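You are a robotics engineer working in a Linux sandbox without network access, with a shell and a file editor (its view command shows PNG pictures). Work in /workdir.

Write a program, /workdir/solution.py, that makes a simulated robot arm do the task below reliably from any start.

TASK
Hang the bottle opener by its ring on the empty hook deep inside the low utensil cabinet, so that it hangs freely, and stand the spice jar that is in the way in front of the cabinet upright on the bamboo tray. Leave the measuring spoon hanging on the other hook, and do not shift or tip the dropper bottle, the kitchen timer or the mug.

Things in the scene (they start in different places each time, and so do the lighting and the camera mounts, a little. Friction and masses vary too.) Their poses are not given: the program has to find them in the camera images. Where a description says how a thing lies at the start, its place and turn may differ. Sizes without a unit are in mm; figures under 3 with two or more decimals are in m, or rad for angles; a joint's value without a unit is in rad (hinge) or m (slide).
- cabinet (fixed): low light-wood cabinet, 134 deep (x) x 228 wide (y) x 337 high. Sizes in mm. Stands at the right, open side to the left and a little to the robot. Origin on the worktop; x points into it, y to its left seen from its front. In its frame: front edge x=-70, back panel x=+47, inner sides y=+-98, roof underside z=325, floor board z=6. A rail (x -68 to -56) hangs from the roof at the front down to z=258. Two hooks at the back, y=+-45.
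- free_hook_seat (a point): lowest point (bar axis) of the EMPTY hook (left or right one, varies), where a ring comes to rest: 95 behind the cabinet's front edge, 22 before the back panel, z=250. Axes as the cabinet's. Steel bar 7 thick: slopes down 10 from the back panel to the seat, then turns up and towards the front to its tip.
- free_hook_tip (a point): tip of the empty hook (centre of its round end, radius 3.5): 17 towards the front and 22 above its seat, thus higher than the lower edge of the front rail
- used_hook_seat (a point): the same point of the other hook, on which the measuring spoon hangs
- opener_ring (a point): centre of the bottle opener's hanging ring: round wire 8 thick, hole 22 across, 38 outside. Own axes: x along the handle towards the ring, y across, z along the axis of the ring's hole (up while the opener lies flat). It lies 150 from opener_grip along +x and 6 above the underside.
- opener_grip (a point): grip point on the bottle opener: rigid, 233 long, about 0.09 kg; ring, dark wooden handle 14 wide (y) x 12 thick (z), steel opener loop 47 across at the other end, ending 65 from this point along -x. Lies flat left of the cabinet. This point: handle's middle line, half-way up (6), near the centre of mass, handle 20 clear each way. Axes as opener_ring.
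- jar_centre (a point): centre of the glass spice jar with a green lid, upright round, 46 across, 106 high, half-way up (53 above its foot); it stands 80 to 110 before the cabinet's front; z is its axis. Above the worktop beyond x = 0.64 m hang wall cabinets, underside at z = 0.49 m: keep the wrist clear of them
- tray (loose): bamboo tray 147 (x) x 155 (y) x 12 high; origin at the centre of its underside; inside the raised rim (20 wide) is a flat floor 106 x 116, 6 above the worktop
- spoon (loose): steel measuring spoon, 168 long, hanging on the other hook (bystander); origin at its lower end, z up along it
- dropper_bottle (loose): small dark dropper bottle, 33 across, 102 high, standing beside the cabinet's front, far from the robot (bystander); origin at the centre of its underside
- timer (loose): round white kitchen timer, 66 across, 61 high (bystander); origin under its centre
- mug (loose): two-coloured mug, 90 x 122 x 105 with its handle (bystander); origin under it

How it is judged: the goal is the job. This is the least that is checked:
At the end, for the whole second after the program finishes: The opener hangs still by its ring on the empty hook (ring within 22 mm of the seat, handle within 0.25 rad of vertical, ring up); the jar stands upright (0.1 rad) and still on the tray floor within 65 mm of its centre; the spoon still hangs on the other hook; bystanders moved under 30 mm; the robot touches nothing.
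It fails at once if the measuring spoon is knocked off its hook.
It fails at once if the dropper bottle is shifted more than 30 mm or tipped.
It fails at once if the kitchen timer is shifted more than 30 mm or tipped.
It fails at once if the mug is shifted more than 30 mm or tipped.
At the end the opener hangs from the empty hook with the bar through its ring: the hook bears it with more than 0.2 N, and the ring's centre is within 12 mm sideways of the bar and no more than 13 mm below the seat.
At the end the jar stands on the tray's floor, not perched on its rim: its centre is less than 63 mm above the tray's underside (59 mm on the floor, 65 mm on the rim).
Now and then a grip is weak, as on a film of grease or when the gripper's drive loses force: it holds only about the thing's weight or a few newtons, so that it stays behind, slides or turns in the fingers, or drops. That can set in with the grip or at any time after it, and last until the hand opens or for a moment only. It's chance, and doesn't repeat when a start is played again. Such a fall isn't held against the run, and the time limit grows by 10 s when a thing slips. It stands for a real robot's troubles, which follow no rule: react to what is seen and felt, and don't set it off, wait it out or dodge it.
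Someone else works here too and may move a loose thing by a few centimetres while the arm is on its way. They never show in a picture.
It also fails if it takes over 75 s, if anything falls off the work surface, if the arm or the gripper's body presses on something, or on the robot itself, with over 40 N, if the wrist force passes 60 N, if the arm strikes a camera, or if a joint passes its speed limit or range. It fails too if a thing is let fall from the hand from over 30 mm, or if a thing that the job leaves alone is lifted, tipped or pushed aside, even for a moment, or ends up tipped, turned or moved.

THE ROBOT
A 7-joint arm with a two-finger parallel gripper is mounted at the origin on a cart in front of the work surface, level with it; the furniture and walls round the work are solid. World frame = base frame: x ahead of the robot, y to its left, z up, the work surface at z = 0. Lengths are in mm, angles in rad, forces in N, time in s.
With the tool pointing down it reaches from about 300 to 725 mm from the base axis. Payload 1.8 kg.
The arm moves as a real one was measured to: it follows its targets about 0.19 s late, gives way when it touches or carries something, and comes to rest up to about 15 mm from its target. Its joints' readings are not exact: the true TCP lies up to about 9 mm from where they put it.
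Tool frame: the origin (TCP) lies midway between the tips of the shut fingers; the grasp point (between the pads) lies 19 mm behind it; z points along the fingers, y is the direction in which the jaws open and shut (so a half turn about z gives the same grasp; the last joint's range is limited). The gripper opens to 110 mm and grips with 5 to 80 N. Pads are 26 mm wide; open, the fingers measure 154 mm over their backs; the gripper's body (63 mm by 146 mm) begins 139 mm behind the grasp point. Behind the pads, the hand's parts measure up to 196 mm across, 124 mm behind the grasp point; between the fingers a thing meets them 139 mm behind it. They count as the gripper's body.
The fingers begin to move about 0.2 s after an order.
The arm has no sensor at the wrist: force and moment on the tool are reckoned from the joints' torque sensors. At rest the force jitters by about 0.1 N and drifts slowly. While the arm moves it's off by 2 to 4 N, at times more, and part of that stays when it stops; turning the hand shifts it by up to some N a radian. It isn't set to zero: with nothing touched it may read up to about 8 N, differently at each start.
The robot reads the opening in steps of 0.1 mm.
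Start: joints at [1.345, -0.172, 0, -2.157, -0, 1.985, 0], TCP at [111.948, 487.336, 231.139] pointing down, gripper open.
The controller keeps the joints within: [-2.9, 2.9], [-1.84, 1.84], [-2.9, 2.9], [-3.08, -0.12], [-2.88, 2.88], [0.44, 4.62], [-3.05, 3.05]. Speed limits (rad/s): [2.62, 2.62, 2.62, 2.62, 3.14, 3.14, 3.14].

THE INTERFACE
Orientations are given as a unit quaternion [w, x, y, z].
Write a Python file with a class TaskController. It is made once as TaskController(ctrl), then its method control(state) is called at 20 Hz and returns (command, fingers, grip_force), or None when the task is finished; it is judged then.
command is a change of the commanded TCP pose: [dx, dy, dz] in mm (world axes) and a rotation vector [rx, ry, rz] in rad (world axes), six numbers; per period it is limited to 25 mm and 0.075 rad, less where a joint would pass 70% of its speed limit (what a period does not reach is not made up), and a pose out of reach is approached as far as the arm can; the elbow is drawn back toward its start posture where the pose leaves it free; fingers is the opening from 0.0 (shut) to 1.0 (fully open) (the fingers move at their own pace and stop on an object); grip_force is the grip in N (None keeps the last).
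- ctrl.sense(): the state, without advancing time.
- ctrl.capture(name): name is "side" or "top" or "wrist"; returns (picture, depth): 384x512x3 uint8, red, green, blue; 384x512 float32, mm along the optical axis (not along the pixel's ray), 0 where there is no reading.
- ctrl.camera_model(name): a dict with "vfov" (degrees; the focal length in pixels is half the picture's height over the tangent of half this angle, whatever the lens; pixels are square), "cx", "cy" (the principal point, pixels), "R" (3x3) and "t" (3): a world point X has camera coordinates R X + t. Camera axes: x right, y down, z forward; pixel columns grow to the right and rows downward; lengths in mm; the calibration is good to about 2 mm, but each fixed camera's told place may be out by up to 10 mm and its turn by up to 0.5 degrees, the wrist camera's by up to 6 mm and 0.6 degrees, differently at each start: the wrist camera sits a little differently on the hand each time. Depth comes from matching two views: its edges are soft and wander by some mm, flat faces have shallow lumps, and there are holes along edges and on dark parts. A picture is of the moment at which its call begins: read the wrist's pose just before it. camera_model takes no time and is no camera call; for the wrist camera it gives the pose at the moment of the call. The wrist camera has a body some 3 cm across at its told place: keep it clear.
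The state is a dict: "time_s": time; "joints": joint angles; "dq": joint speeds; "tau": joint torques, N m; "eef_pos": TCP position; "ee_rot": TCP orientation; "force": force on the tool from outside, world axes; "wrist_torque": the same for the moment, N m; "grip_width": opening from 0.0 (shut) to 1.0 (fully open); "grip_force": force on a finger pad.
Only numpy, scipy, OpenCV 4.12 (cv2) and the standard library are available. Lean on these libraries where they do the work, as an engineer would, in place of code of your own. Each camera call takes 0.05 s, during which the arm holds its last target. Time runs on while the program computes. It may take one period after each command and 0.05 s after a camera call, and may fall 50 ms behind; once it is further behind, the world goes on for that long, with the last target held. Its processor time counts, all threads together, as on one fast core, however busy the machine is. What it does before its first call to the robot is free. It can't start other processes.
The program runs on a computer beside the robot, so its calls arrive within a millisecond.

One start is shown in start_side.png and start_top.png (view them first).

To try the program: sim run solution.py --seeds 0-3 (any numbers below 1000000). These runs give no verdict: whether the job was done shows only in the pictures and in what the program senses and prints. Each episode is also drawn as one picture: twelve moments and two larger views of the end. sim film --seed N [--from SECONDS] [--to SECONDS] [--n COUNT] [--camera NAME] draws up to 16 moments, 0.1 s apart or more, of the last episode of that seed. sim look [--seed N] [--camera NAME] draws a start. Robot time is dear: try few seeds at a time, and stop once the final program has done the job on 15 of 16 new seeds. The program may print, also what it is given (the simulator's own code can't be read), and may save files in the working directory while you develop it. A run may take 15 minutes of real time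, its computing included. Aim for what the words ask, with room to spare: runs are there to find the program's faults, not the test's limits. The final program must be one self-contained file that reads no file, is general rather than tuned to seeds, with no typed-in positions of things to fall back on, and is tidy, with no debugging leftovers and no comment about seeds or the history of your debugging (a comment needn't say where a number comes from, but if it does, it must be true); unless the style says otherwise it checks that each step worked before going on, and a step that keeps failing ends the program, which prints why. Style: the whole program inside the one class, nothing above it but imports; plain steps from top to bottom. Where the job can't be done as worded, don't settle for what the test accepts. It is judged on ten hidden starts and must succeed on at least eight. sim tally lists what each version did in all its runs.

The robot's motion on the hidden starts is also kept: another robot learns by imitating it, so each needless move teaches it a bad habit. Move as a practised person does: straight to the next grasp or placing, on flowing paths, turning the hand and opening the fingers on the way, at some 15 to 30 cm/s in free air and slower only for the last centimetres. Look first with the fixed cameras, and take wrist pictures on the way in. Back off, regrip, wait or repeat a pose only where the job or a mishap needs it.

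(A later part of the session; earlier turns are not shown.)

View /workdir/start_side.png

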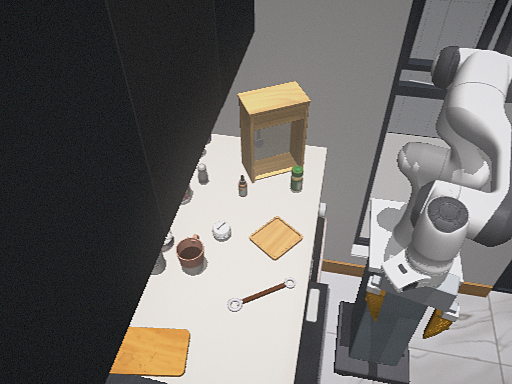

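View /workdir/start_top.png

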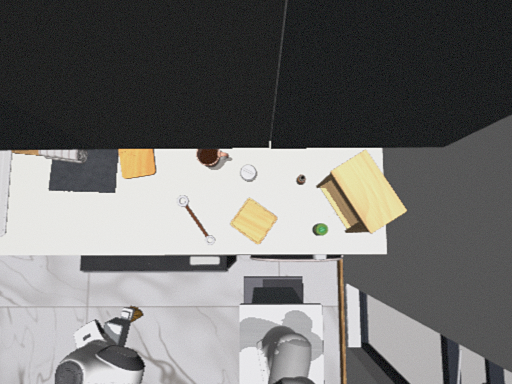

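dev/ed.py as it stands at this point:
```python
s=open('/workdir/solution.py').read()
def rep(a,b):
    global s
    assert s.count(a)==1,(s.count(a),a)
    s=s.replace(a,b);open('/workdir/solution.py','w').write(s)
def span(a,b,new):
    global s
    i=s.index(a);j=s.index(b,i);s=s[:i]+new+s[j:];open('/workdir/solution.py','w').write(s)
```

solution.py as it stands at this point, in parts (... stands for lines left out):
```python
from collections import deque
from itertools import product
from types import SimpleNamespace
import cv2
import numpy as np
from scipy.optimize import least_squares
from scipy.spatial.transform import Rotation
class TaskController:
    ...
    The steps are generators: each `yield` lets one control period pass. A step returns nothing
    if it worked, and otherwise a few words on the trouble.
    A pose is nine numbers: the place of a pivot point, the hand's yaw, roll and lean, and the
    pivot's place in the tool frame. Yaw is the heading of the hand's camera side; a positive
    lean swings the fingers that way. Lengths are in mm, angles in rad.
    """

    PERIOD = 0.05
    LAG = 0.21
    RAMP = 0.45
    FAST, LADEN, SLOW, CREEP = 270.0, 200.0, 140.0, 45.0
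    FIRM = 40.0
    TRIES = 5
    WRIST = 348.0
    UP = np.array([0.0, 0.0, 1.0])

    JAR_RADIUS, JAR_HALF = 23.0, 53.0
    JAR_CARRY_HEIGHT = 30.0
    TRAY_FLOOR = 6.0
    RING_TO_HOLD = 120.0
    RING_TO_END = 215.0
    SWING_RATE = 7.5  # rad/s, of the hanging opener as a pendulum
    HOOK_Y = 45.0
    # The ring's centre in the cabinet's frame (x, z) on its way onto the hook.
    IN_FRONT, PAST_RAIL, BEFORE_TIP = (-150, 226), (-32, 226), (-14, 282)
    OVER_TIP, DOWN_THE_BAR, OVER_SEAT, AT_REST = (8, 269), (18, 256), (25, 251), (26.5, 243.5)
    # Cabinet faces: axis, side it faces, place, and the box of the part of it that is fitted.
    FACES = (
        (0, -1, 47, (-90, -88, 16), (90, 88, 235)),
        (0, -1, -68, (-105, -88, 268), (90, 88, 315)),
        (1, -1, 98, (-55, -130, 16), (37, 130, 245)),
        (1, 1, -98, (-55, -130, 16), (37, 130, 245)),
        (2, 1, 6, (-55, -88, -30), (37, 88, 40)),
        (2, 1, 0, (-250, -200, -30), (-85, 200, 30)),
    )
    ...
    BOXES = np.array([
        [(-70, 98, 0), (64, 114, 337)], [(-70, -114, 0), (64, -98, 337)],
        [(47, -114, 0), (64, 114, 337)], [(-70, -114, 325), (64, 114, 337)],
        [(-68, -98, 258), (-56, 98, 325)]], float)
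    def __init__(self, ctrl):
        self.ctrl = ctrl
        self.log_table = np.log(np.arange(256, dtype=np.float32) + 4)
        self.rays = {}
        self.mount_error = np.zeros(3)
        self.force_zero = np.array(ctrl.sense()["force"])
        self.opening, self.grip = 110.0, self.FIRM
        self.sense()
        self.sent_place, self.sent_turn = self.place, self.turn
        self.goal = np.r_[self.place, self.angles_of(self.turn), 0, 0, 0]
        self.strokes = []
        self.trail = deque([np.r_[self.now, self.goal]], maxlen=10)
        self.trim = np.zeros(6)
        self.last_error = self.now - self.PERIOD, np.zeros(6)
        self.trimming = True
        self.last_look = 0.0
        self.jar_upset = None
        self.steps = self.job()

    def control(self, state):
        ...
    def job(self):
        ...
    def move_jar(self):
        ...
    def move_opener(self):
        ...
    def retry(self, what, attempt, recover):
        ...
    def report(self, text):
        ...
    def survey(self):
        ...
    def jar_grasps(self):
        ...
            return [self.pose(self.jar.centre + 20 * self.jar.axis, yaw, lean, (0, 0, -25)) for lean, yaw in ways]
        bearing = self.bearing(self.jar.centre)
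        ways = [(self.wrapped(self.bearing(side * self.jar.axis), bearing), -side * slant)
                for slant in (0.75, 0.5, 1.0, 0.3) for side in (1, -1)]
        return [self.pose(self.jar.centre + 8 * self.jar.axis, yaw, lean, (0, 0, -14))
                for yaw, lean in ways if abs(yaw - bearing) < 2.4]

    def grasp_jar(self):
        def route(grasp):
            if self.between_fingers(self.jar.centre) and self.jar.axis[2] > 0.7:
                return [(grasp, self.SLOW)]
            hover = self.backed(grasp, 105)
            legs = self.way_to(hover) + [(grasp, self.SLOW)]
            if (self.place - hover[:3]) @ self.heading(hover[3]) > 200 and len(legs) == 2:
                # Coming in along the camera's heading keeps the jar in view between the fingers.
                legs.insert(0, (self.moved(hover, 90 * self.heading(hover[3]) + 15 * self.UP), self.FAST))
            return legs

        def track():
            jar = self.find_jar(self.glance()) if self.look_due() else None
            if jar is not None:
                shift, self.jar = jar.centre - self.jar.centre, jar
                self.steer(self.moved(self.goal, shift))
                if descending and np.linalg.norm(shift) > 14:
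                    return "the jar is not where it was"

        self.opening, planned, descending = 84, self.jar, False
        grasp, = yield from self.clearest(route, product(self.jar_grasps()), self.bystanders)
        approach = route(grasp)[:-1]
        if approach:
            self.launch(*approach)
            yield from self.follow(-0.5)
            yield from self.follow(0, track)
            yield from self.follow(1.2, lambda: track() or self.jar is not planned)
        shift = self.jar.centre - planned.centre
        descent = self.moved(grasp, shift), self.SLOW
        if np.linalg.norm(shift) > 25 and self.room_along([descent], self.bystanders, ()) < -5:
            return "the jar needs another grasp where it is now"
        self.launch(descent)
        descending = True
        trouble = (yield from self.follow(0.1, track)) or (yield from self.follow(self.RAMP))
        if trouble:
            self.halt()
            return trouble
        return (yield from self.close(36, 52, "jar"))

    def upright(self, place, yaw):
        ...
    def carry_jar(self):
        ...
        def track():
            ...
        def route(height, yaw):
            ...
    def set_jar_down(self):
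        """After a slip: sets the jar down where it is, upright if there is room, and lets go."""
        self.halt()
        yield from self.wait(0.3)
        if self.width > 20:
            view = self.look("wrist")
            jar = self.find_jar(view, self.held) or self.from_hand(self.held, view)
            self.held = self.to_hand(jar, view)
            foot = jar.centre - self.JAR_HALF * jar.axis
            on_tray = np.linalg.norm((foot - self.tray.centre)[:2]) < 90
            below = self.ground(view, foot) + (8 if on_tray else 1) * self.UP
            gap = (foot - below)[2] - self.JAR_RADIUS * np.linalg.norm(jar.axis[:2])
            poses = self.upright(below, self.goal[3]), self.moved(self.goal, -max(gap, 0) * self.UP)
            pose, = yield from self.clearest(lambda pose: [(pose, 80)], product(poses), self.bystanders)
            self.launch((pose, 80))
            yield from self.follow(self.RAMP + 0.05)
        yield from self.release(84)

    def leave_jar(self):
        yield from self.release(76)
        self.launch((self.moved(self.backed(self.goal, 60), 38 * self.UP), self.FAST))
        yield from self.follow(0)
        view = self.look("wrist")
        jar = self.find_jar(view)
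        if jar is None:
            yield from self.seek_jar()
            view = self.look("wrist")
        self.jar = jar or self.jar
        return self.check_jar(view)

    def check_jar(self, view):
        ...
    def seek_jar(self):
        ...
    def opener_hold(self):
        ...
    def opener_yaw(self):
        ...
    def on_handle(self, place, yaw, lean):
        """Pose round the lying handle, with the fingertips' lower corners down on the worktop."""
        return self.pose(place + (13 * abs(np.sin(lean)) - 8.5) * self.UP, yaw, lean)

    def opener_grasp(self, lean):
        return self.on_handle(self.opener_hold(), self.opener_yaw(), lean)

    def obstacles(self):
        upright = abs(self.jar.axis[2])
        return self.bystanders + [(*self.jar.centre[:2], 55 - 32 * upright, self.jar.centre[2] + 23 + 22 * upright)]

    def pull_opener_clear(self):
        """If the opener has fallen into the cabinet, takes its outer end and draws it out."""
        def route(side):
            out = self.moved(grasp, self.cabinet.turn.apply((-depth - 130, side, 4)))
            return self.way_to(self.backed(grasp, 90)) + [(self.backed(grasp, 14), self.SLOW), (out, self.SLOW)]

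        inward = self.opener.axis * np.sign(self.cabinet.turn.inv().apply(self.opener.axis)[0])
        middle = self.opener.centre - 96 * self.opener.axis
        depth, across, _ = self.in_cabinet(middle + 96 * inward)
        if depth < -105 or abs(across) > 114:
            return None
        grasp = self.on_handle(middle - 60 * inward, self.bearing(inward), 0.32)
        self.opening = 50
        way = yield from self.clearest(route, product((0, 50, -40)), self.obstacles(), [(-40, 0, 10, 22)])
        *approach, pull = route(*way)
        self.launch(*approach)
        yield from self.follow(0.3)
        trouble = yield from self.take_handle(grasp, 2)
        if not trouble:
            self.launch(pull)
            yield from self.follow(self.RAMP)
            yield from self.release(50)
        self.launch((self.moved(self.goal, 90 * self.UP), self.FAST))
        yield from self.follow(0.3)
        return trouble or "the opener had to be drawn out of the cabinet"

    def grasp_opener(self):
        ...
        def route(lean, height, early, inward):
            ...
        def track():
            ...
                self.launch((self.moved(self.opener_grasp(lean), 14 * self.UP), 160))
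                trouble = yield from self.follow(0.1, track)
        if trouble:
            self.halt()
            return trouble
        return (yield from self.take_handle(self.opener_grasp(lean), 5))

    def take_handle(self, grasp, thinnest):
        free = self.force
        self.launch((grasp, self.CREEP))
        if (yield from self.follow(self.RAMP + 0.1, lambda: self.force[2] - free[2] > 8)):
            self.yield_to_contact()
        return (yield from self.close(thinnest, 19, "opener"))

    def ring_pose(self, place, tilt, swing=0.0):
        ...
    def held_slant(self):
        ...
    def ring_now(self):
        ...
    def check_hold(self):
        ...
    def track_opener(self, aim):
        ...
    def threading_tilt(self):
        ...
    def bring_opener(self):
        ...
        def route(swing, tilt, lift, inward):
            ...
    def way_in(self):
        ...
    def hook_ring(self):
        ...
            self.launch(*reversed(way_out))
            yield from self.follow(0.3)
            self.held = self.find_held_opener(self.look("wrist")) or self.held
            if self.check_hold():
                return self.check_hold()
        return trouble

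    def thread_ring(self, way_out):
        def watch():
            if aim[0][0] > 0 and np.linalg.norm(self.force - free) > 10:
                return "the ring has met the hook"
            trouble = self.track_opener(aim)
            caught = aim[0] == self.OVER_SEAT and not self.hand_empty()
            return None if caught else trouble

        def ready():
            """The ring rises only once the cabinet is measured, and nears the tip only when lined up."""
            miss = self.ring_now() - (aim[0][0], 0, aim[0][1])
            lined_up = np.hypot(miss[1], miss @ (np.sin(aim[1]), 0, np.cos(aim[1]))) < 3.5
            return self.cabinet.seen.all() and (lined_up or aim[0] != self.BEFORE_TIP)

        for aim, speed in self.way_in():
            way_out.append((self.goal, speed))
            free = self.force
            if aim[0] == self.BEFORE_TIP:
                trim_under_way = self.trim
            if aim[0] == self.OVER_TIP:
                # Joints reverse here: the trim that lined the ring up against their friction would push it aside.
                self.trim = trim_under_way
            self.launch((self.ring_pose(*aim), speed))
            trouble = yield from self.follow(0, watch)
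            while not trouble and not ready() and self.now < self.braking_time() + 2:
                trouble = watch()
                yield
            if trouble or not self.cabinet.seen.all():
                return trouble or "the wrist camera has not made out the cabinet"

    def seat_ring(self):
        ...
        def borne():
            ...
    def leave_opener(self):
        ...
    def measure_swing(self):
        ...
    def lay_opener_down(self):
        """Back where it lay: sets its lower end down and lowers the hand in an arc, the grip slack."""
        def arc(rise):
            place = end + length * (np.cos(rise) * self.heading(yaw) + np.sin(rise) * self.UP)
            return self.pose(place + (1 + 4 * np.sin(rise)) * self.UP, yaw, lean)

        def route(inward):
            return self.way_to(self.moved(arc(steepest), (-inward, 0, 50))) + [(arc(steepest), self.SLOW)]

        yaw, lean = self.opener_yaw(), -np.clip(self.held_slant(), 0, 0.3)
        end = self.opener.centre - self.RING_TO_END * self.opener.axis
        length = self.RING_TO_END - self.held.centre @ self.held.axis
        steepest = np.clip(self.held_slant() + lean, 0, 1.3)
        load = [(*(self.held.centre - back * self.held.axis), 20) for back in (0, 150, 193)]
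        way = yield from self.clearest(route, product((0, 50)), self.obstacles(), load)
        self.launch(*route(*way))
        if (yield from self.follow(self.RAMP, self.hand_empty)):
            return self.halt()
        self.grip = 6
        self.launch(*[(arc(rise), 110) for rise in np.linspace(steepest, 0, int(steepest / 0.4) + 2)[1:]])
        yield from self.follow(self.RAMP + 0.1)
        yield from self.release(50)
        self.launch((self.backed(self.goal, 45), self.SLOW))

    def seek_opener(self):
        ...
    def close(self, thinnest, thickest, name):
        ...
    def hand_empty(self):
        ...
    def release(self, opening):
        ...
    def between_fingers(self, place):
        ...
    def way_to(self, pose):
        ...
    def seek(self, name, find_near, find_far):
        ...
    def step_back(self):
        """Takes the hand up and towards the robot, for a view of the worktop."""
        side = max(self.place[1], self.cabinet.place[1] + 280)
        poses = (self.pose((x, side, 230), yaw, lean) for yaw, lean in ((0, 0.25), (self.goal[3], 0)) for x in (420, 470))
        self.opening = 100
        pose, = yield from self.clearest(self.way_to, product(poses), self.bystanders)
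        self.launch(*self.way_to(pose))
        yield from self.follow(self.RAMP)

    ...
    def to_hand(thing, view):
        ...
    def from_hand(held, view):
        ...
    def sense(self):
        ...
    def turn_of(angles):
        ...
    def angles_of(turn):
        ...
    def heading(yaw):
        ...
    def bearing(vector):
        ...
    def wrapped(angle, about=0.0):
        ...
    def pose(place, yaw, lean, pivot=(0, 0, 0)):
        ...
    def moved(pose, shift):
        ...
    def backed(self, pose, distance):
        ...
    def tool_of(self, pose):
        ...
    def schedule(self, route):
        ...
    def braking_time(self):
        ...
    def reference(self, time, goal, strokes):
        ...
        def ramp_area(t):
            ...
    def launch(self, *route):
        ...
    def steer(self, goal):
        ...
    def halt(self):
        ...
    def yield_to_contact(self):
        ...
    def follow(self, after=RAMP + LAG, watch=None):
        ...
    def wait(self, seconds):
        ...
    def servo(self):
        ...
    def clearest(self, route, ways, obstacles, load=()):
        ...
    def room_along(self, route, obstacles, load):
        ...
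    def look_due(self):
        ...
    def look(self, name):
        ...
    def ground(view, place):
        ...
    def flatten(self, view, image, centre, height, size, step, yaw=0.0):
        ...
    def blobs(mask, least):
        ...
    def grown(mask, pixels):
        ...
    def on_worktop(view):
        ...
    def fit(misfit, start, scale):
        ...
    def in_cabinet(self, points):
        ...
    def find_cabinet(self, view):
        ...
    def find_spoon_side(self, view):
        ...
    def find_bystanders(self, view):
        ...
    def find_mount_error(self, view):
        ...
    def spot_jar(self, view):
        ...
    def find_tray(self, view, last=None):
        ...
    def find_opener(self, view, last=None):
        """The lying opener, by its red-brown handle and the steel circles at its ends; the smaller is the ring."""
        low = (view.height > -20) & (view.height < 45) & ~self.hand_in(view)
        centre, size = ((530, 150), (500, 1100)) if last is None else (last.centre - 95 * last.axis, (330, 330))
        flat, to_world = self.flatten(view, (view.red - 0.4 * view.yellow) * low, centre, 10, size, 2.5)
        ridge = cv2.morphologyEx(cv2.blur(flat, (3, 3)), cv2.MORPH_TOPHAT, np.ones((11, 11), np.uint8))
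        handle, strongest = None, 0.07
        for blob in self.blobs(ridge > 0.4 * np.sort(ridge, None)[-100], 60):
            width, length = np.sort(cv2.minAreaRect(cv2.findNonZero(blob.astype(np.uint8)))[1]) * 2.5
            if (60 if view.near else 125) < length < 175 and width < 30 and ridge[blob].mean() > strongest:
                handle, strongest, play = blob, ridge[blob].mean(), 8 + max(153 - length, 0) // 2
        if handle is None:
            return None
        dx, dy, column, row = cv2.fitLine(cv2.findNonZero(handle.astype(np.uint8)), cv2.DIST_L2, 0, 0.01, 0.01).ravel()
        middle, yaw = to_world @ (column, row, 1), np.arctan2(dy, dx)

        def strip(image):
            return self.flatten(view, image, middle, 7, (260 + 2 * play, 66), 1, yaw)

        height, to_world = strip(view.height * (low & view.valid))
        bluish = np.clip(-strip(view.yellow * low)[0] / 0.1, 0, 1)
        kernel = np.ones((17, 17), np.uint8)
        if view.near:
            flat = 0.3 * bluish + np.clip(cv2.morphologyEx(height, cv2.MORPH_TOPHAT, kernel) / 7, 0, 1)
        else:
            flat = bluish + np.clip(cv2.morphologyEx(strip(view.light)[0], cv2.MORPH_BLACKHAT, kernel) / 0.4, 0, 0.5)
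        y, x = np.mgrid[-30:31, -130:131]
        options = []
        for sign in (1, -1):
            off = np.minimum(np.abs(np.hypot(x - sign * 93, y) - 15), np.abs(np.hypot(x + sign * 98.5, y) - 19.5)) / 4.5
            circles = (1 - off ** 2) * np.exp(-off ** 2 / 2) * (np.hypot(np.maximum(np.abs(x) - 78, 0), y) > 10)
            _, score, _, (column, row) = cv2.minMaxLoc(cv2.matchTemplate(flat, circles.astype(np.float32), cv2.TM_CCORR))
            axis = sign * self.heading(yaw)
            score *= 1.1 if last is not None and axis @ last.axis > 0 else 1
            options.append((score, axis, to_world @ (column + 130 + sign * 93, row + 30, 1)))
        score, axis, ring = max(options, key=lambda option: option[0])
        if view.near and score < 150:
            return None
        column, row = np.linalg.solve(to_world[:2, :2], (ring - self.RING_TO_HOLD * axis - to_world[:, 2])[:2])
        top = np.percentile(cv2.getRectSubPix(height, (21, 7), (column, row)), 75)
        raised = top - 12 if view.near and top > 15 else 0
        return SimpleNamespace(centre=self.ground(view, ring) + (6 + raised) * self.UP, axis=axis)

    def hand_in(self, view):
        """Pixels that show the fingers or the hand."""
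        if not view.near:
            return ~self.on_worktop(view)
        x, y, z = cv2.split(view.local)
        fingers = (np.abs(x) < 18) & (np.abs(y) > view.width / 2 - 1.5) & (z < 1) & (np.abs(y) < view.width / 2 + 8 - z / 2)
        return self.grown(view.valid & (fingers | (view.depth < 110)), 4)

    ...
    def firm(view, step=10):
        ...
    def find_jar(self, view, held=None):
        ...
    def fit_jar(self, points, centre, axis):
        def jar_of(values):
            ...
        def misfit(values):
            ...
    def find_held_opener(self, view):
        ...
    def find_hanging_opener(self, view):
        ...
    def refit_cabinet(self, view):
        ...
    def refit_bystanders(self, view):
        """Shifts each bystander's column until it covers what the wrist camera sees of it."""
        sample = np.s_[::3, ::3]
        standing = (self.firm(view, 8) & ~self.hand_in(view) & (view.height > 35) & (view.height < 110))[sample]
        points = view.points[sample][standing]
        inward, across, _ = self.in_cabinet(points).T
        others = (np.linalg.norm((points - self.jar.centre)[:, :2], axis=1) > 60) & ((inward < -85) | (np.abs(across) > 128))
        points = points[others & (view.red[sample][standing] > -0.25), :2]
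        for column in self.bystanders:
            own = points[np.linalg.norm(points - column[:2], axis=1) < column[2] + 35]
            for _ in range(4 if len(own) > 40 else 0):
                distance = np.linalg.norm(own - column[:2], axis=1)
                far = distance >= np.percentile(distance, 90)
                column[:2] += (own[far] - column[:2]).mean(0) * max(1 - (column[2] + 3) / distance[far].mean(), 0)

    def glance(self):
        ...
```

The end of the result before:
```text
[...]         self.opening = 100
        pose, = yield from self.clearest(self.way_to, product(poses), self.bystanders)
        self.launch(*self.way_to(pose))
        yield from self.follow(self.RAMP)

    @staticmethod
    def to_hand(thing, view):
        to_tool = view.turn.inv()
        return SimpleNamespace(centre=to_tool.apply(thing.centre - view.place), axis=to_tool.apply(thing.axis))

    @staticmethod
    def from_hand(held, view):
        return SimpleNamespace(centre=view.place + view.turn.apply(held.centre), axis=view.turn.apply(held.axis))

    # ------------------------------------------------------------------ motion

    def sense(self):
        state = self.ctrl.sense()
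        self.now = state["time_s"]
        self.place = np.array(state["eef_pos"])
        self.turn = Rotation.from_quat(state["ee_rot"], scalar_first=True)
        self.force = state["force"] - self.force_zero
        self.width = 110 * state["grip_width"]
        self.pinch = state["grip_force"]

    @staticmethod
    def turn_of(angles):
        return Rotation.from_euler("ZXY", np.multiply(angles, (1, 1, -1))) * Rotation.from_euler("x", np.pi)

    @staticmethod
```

```bash
cd /workdir && cat > dev/patch13.py <<'E'
import sys,re;sys.path.insert(0,'dev')
import ed
from ed import *
span("    PERIOD = 0.05","    HOOK_Y",'''    PERIOD = 0.05
    LAG = 0.21  # s, of the arm behind its reference
    RAMP = 0.45  # s, to speed up or brake
    FAST, LADEN, SLOW, CREEP = 270.0, 200.0, 140.0, 45.0  # mm/s
    FIRM = 40.0  # N, grip
    TRIES = 5
    WRIST = 348.0  # from the TCP back to the wrist's centre
    UP = np.array([0.0, 0.0, 1.0])

    JAR_RADIUS, JAR_HALF = 23.0, 53.0
    JAR_CARRY_HEIGHT = 30.0
    TRAY_FLOOR = 6.0
    RING_TO_HOLD, RING_TO_MIDDLE, RING_TO_END = 120.0, 96.0, 215.0
    SWING_RATE = 7.5  # rad/s, of the hanging opener as a pendulum
''')
rep("self.opener.centre - 96 * self.opener.axis","self.opener.centre - self.RING_TO_MIDDLE * self.opener.axis")
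rep("middle + 96 * inward","middle + self.RING_TO_MIDDLE * inward")
rep('''        poses = (self.pose((x, side, 230), yaw, lean) for yaw, lean in ((0, 0.25), (self.goal[3], 0)) for x in (420, 470))
''','''        turns = (0, 0.25), (self.goal[3], 0)
        poses = [self.pose((x, side, 230), *turn) for turn in turns for x in (420, 470)]
''')
rep('''            off = np.minimum(np.abs(np.hypot(x - sign * 93, y) - 15), np.abs(np.hypot(x + sign * 98.5, y) - 19.5)) / 4.5
''','''            off_ring, off_loop = np.hypot(x - sign * 93, y) - 15, np.hypot(x + sign * 98.5, y) - 19.5
            off = np.minimum(np.abs(off_ring), np.abs(off_loop)) / 4.5
''')
rep('''            _, score, _, (column, row) = cv2.minMaxLoc(cv2.matchTemplate(flat, circles.astype(np.float32), cv2.TM_CCORR))
''','''            scores = cv2.matchTemplate(flat, circles.astype(np.float32), cv2.TM_CCORR)
            _, score, _, (column, row) = cv2.minMaxLoc(scores)
''')
rep('''        fingers = (np.abs(x) < 18) & (np.abs(y) > view.width / 2 - 1.5) & (z < 1) & (np.abs(y) < view.width / 2 + 8 - z / 2)
''','''        out = np.abs(y) - view.width / 2
        fingers = (np.abs(x) < 18) & (z < 1) & (out > -1.5) & (out < 8 - z / 2)
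''')
rep('''        others = (np.linalg.norm((points - self.jar.centre)[:, :2], axis=1) > 60) & ((inward < -85) | (np.abs(across) > 128))
''','''        others = np.linalg.norm((points - self.jar.centre)[:, :2], axis=1) > 60
        others &= (inward < -85) | (np.abs(across) > 128)
''')
rep('''            return self.halt()
''','''            self.halt()
            return
''')
rep('''    def take_handle(self, grasp, thinnest):
''','''    def take_handle(self, grasp, thinnest):
        """Creeps down until the worktop is reached or felt, and grips."""
''')
rep('''    def obstacles(self):
''','''    def obstacles(self):
        """The bystanders and the jar, as columns (x, y, radius, top)."""
''')
rep('''    def thread_ring(self, way_out):
''','''    def thread_ring(self, way_out):
        """Follows the way in, and notes the poses passed in `way_out`."""
''')
rep('''    def leave_jar(self):
''','''    def leave_jar(self):
        """Lets go, rises, and looks whether the jar stands."""
''')
rep('''    def grasp_jar(self):
''','''    def grasp_jar(self):
        """Comes down round the jar, steering by wrist pictures, and grips."""
''')
rep('''        self.jar_upset = None
        self.steps''','''        self.cabinet = self.jar = self.tray = self.opener = self.held = None
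        self.jar_upset = None
        self.steps''')
E
python3 dev/patch13.py; awk 'length>120{print FILENAME":"FNR": "length}' solution.py; grep -n -i "dbg\|seed" solution.py; sim run solution.py --seeds 100-103 2>&1 | tee -a dev/final.txt | sed 's/(forces smoothed.*limit)//'
```

```text
seed 100: ran (25.0 s, 0.05 s of it while the program computed)
  peaks : {'wrist_N': 6.5, 'joint_speed': 0.49}
  printed:
    8.2 s: the jar stands on the tray, 1 mm from its middle
    23.7 s: the opener hangs on the hook, swinging by 0.007 rad
    23.7 s: done
seed 101: ran (26.3 s)
  peaks : {'wrist_N': 3.13, 'joint_speed': 0.48}
  printed:
    9.7 s: the jar stands on the tray, 3 mm from its middle
    25.0 s: the opener hangs on the hook, swinging by 0.006 rad
    25.0 s: done
seed 102: ran (23.75 s)
  peaks : {'wrist_N': 3.19, 'joint_speed': 0.47}; upsets: ['opener was moved 26 mm at 7.0 s']
  printed:
    8.2 s: the jar stands on the tray, 5 mm from its middle
    22.4 s: the opener hangs on the hook, swinging by 0.012 rad
    22.4 s: done
seed 103: ran (25.75 s)
  peaks : {'wrist_N': 5.58, 'joint_speed': 0.56}; upsets: ['opener was moved 18 mm at 9.0 s']
  printed:
    8.2 s: the jar stands on the tray, 1 mm from its middle
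    24.4 s: the opener hangs on the hook, swinging by 0.002 rad
    24.4 s: done
seed 100 drawn, picture: /workdir/pics/film_73_100.png
seed 101 drawn, picture: /workdir/pics/film_73_101.png
seed 102 drawn, picture: /workdir/pics/film_73_102.png
seed 103 drawn, picture: /workdir/pics/film_73_103.png
4 run
```

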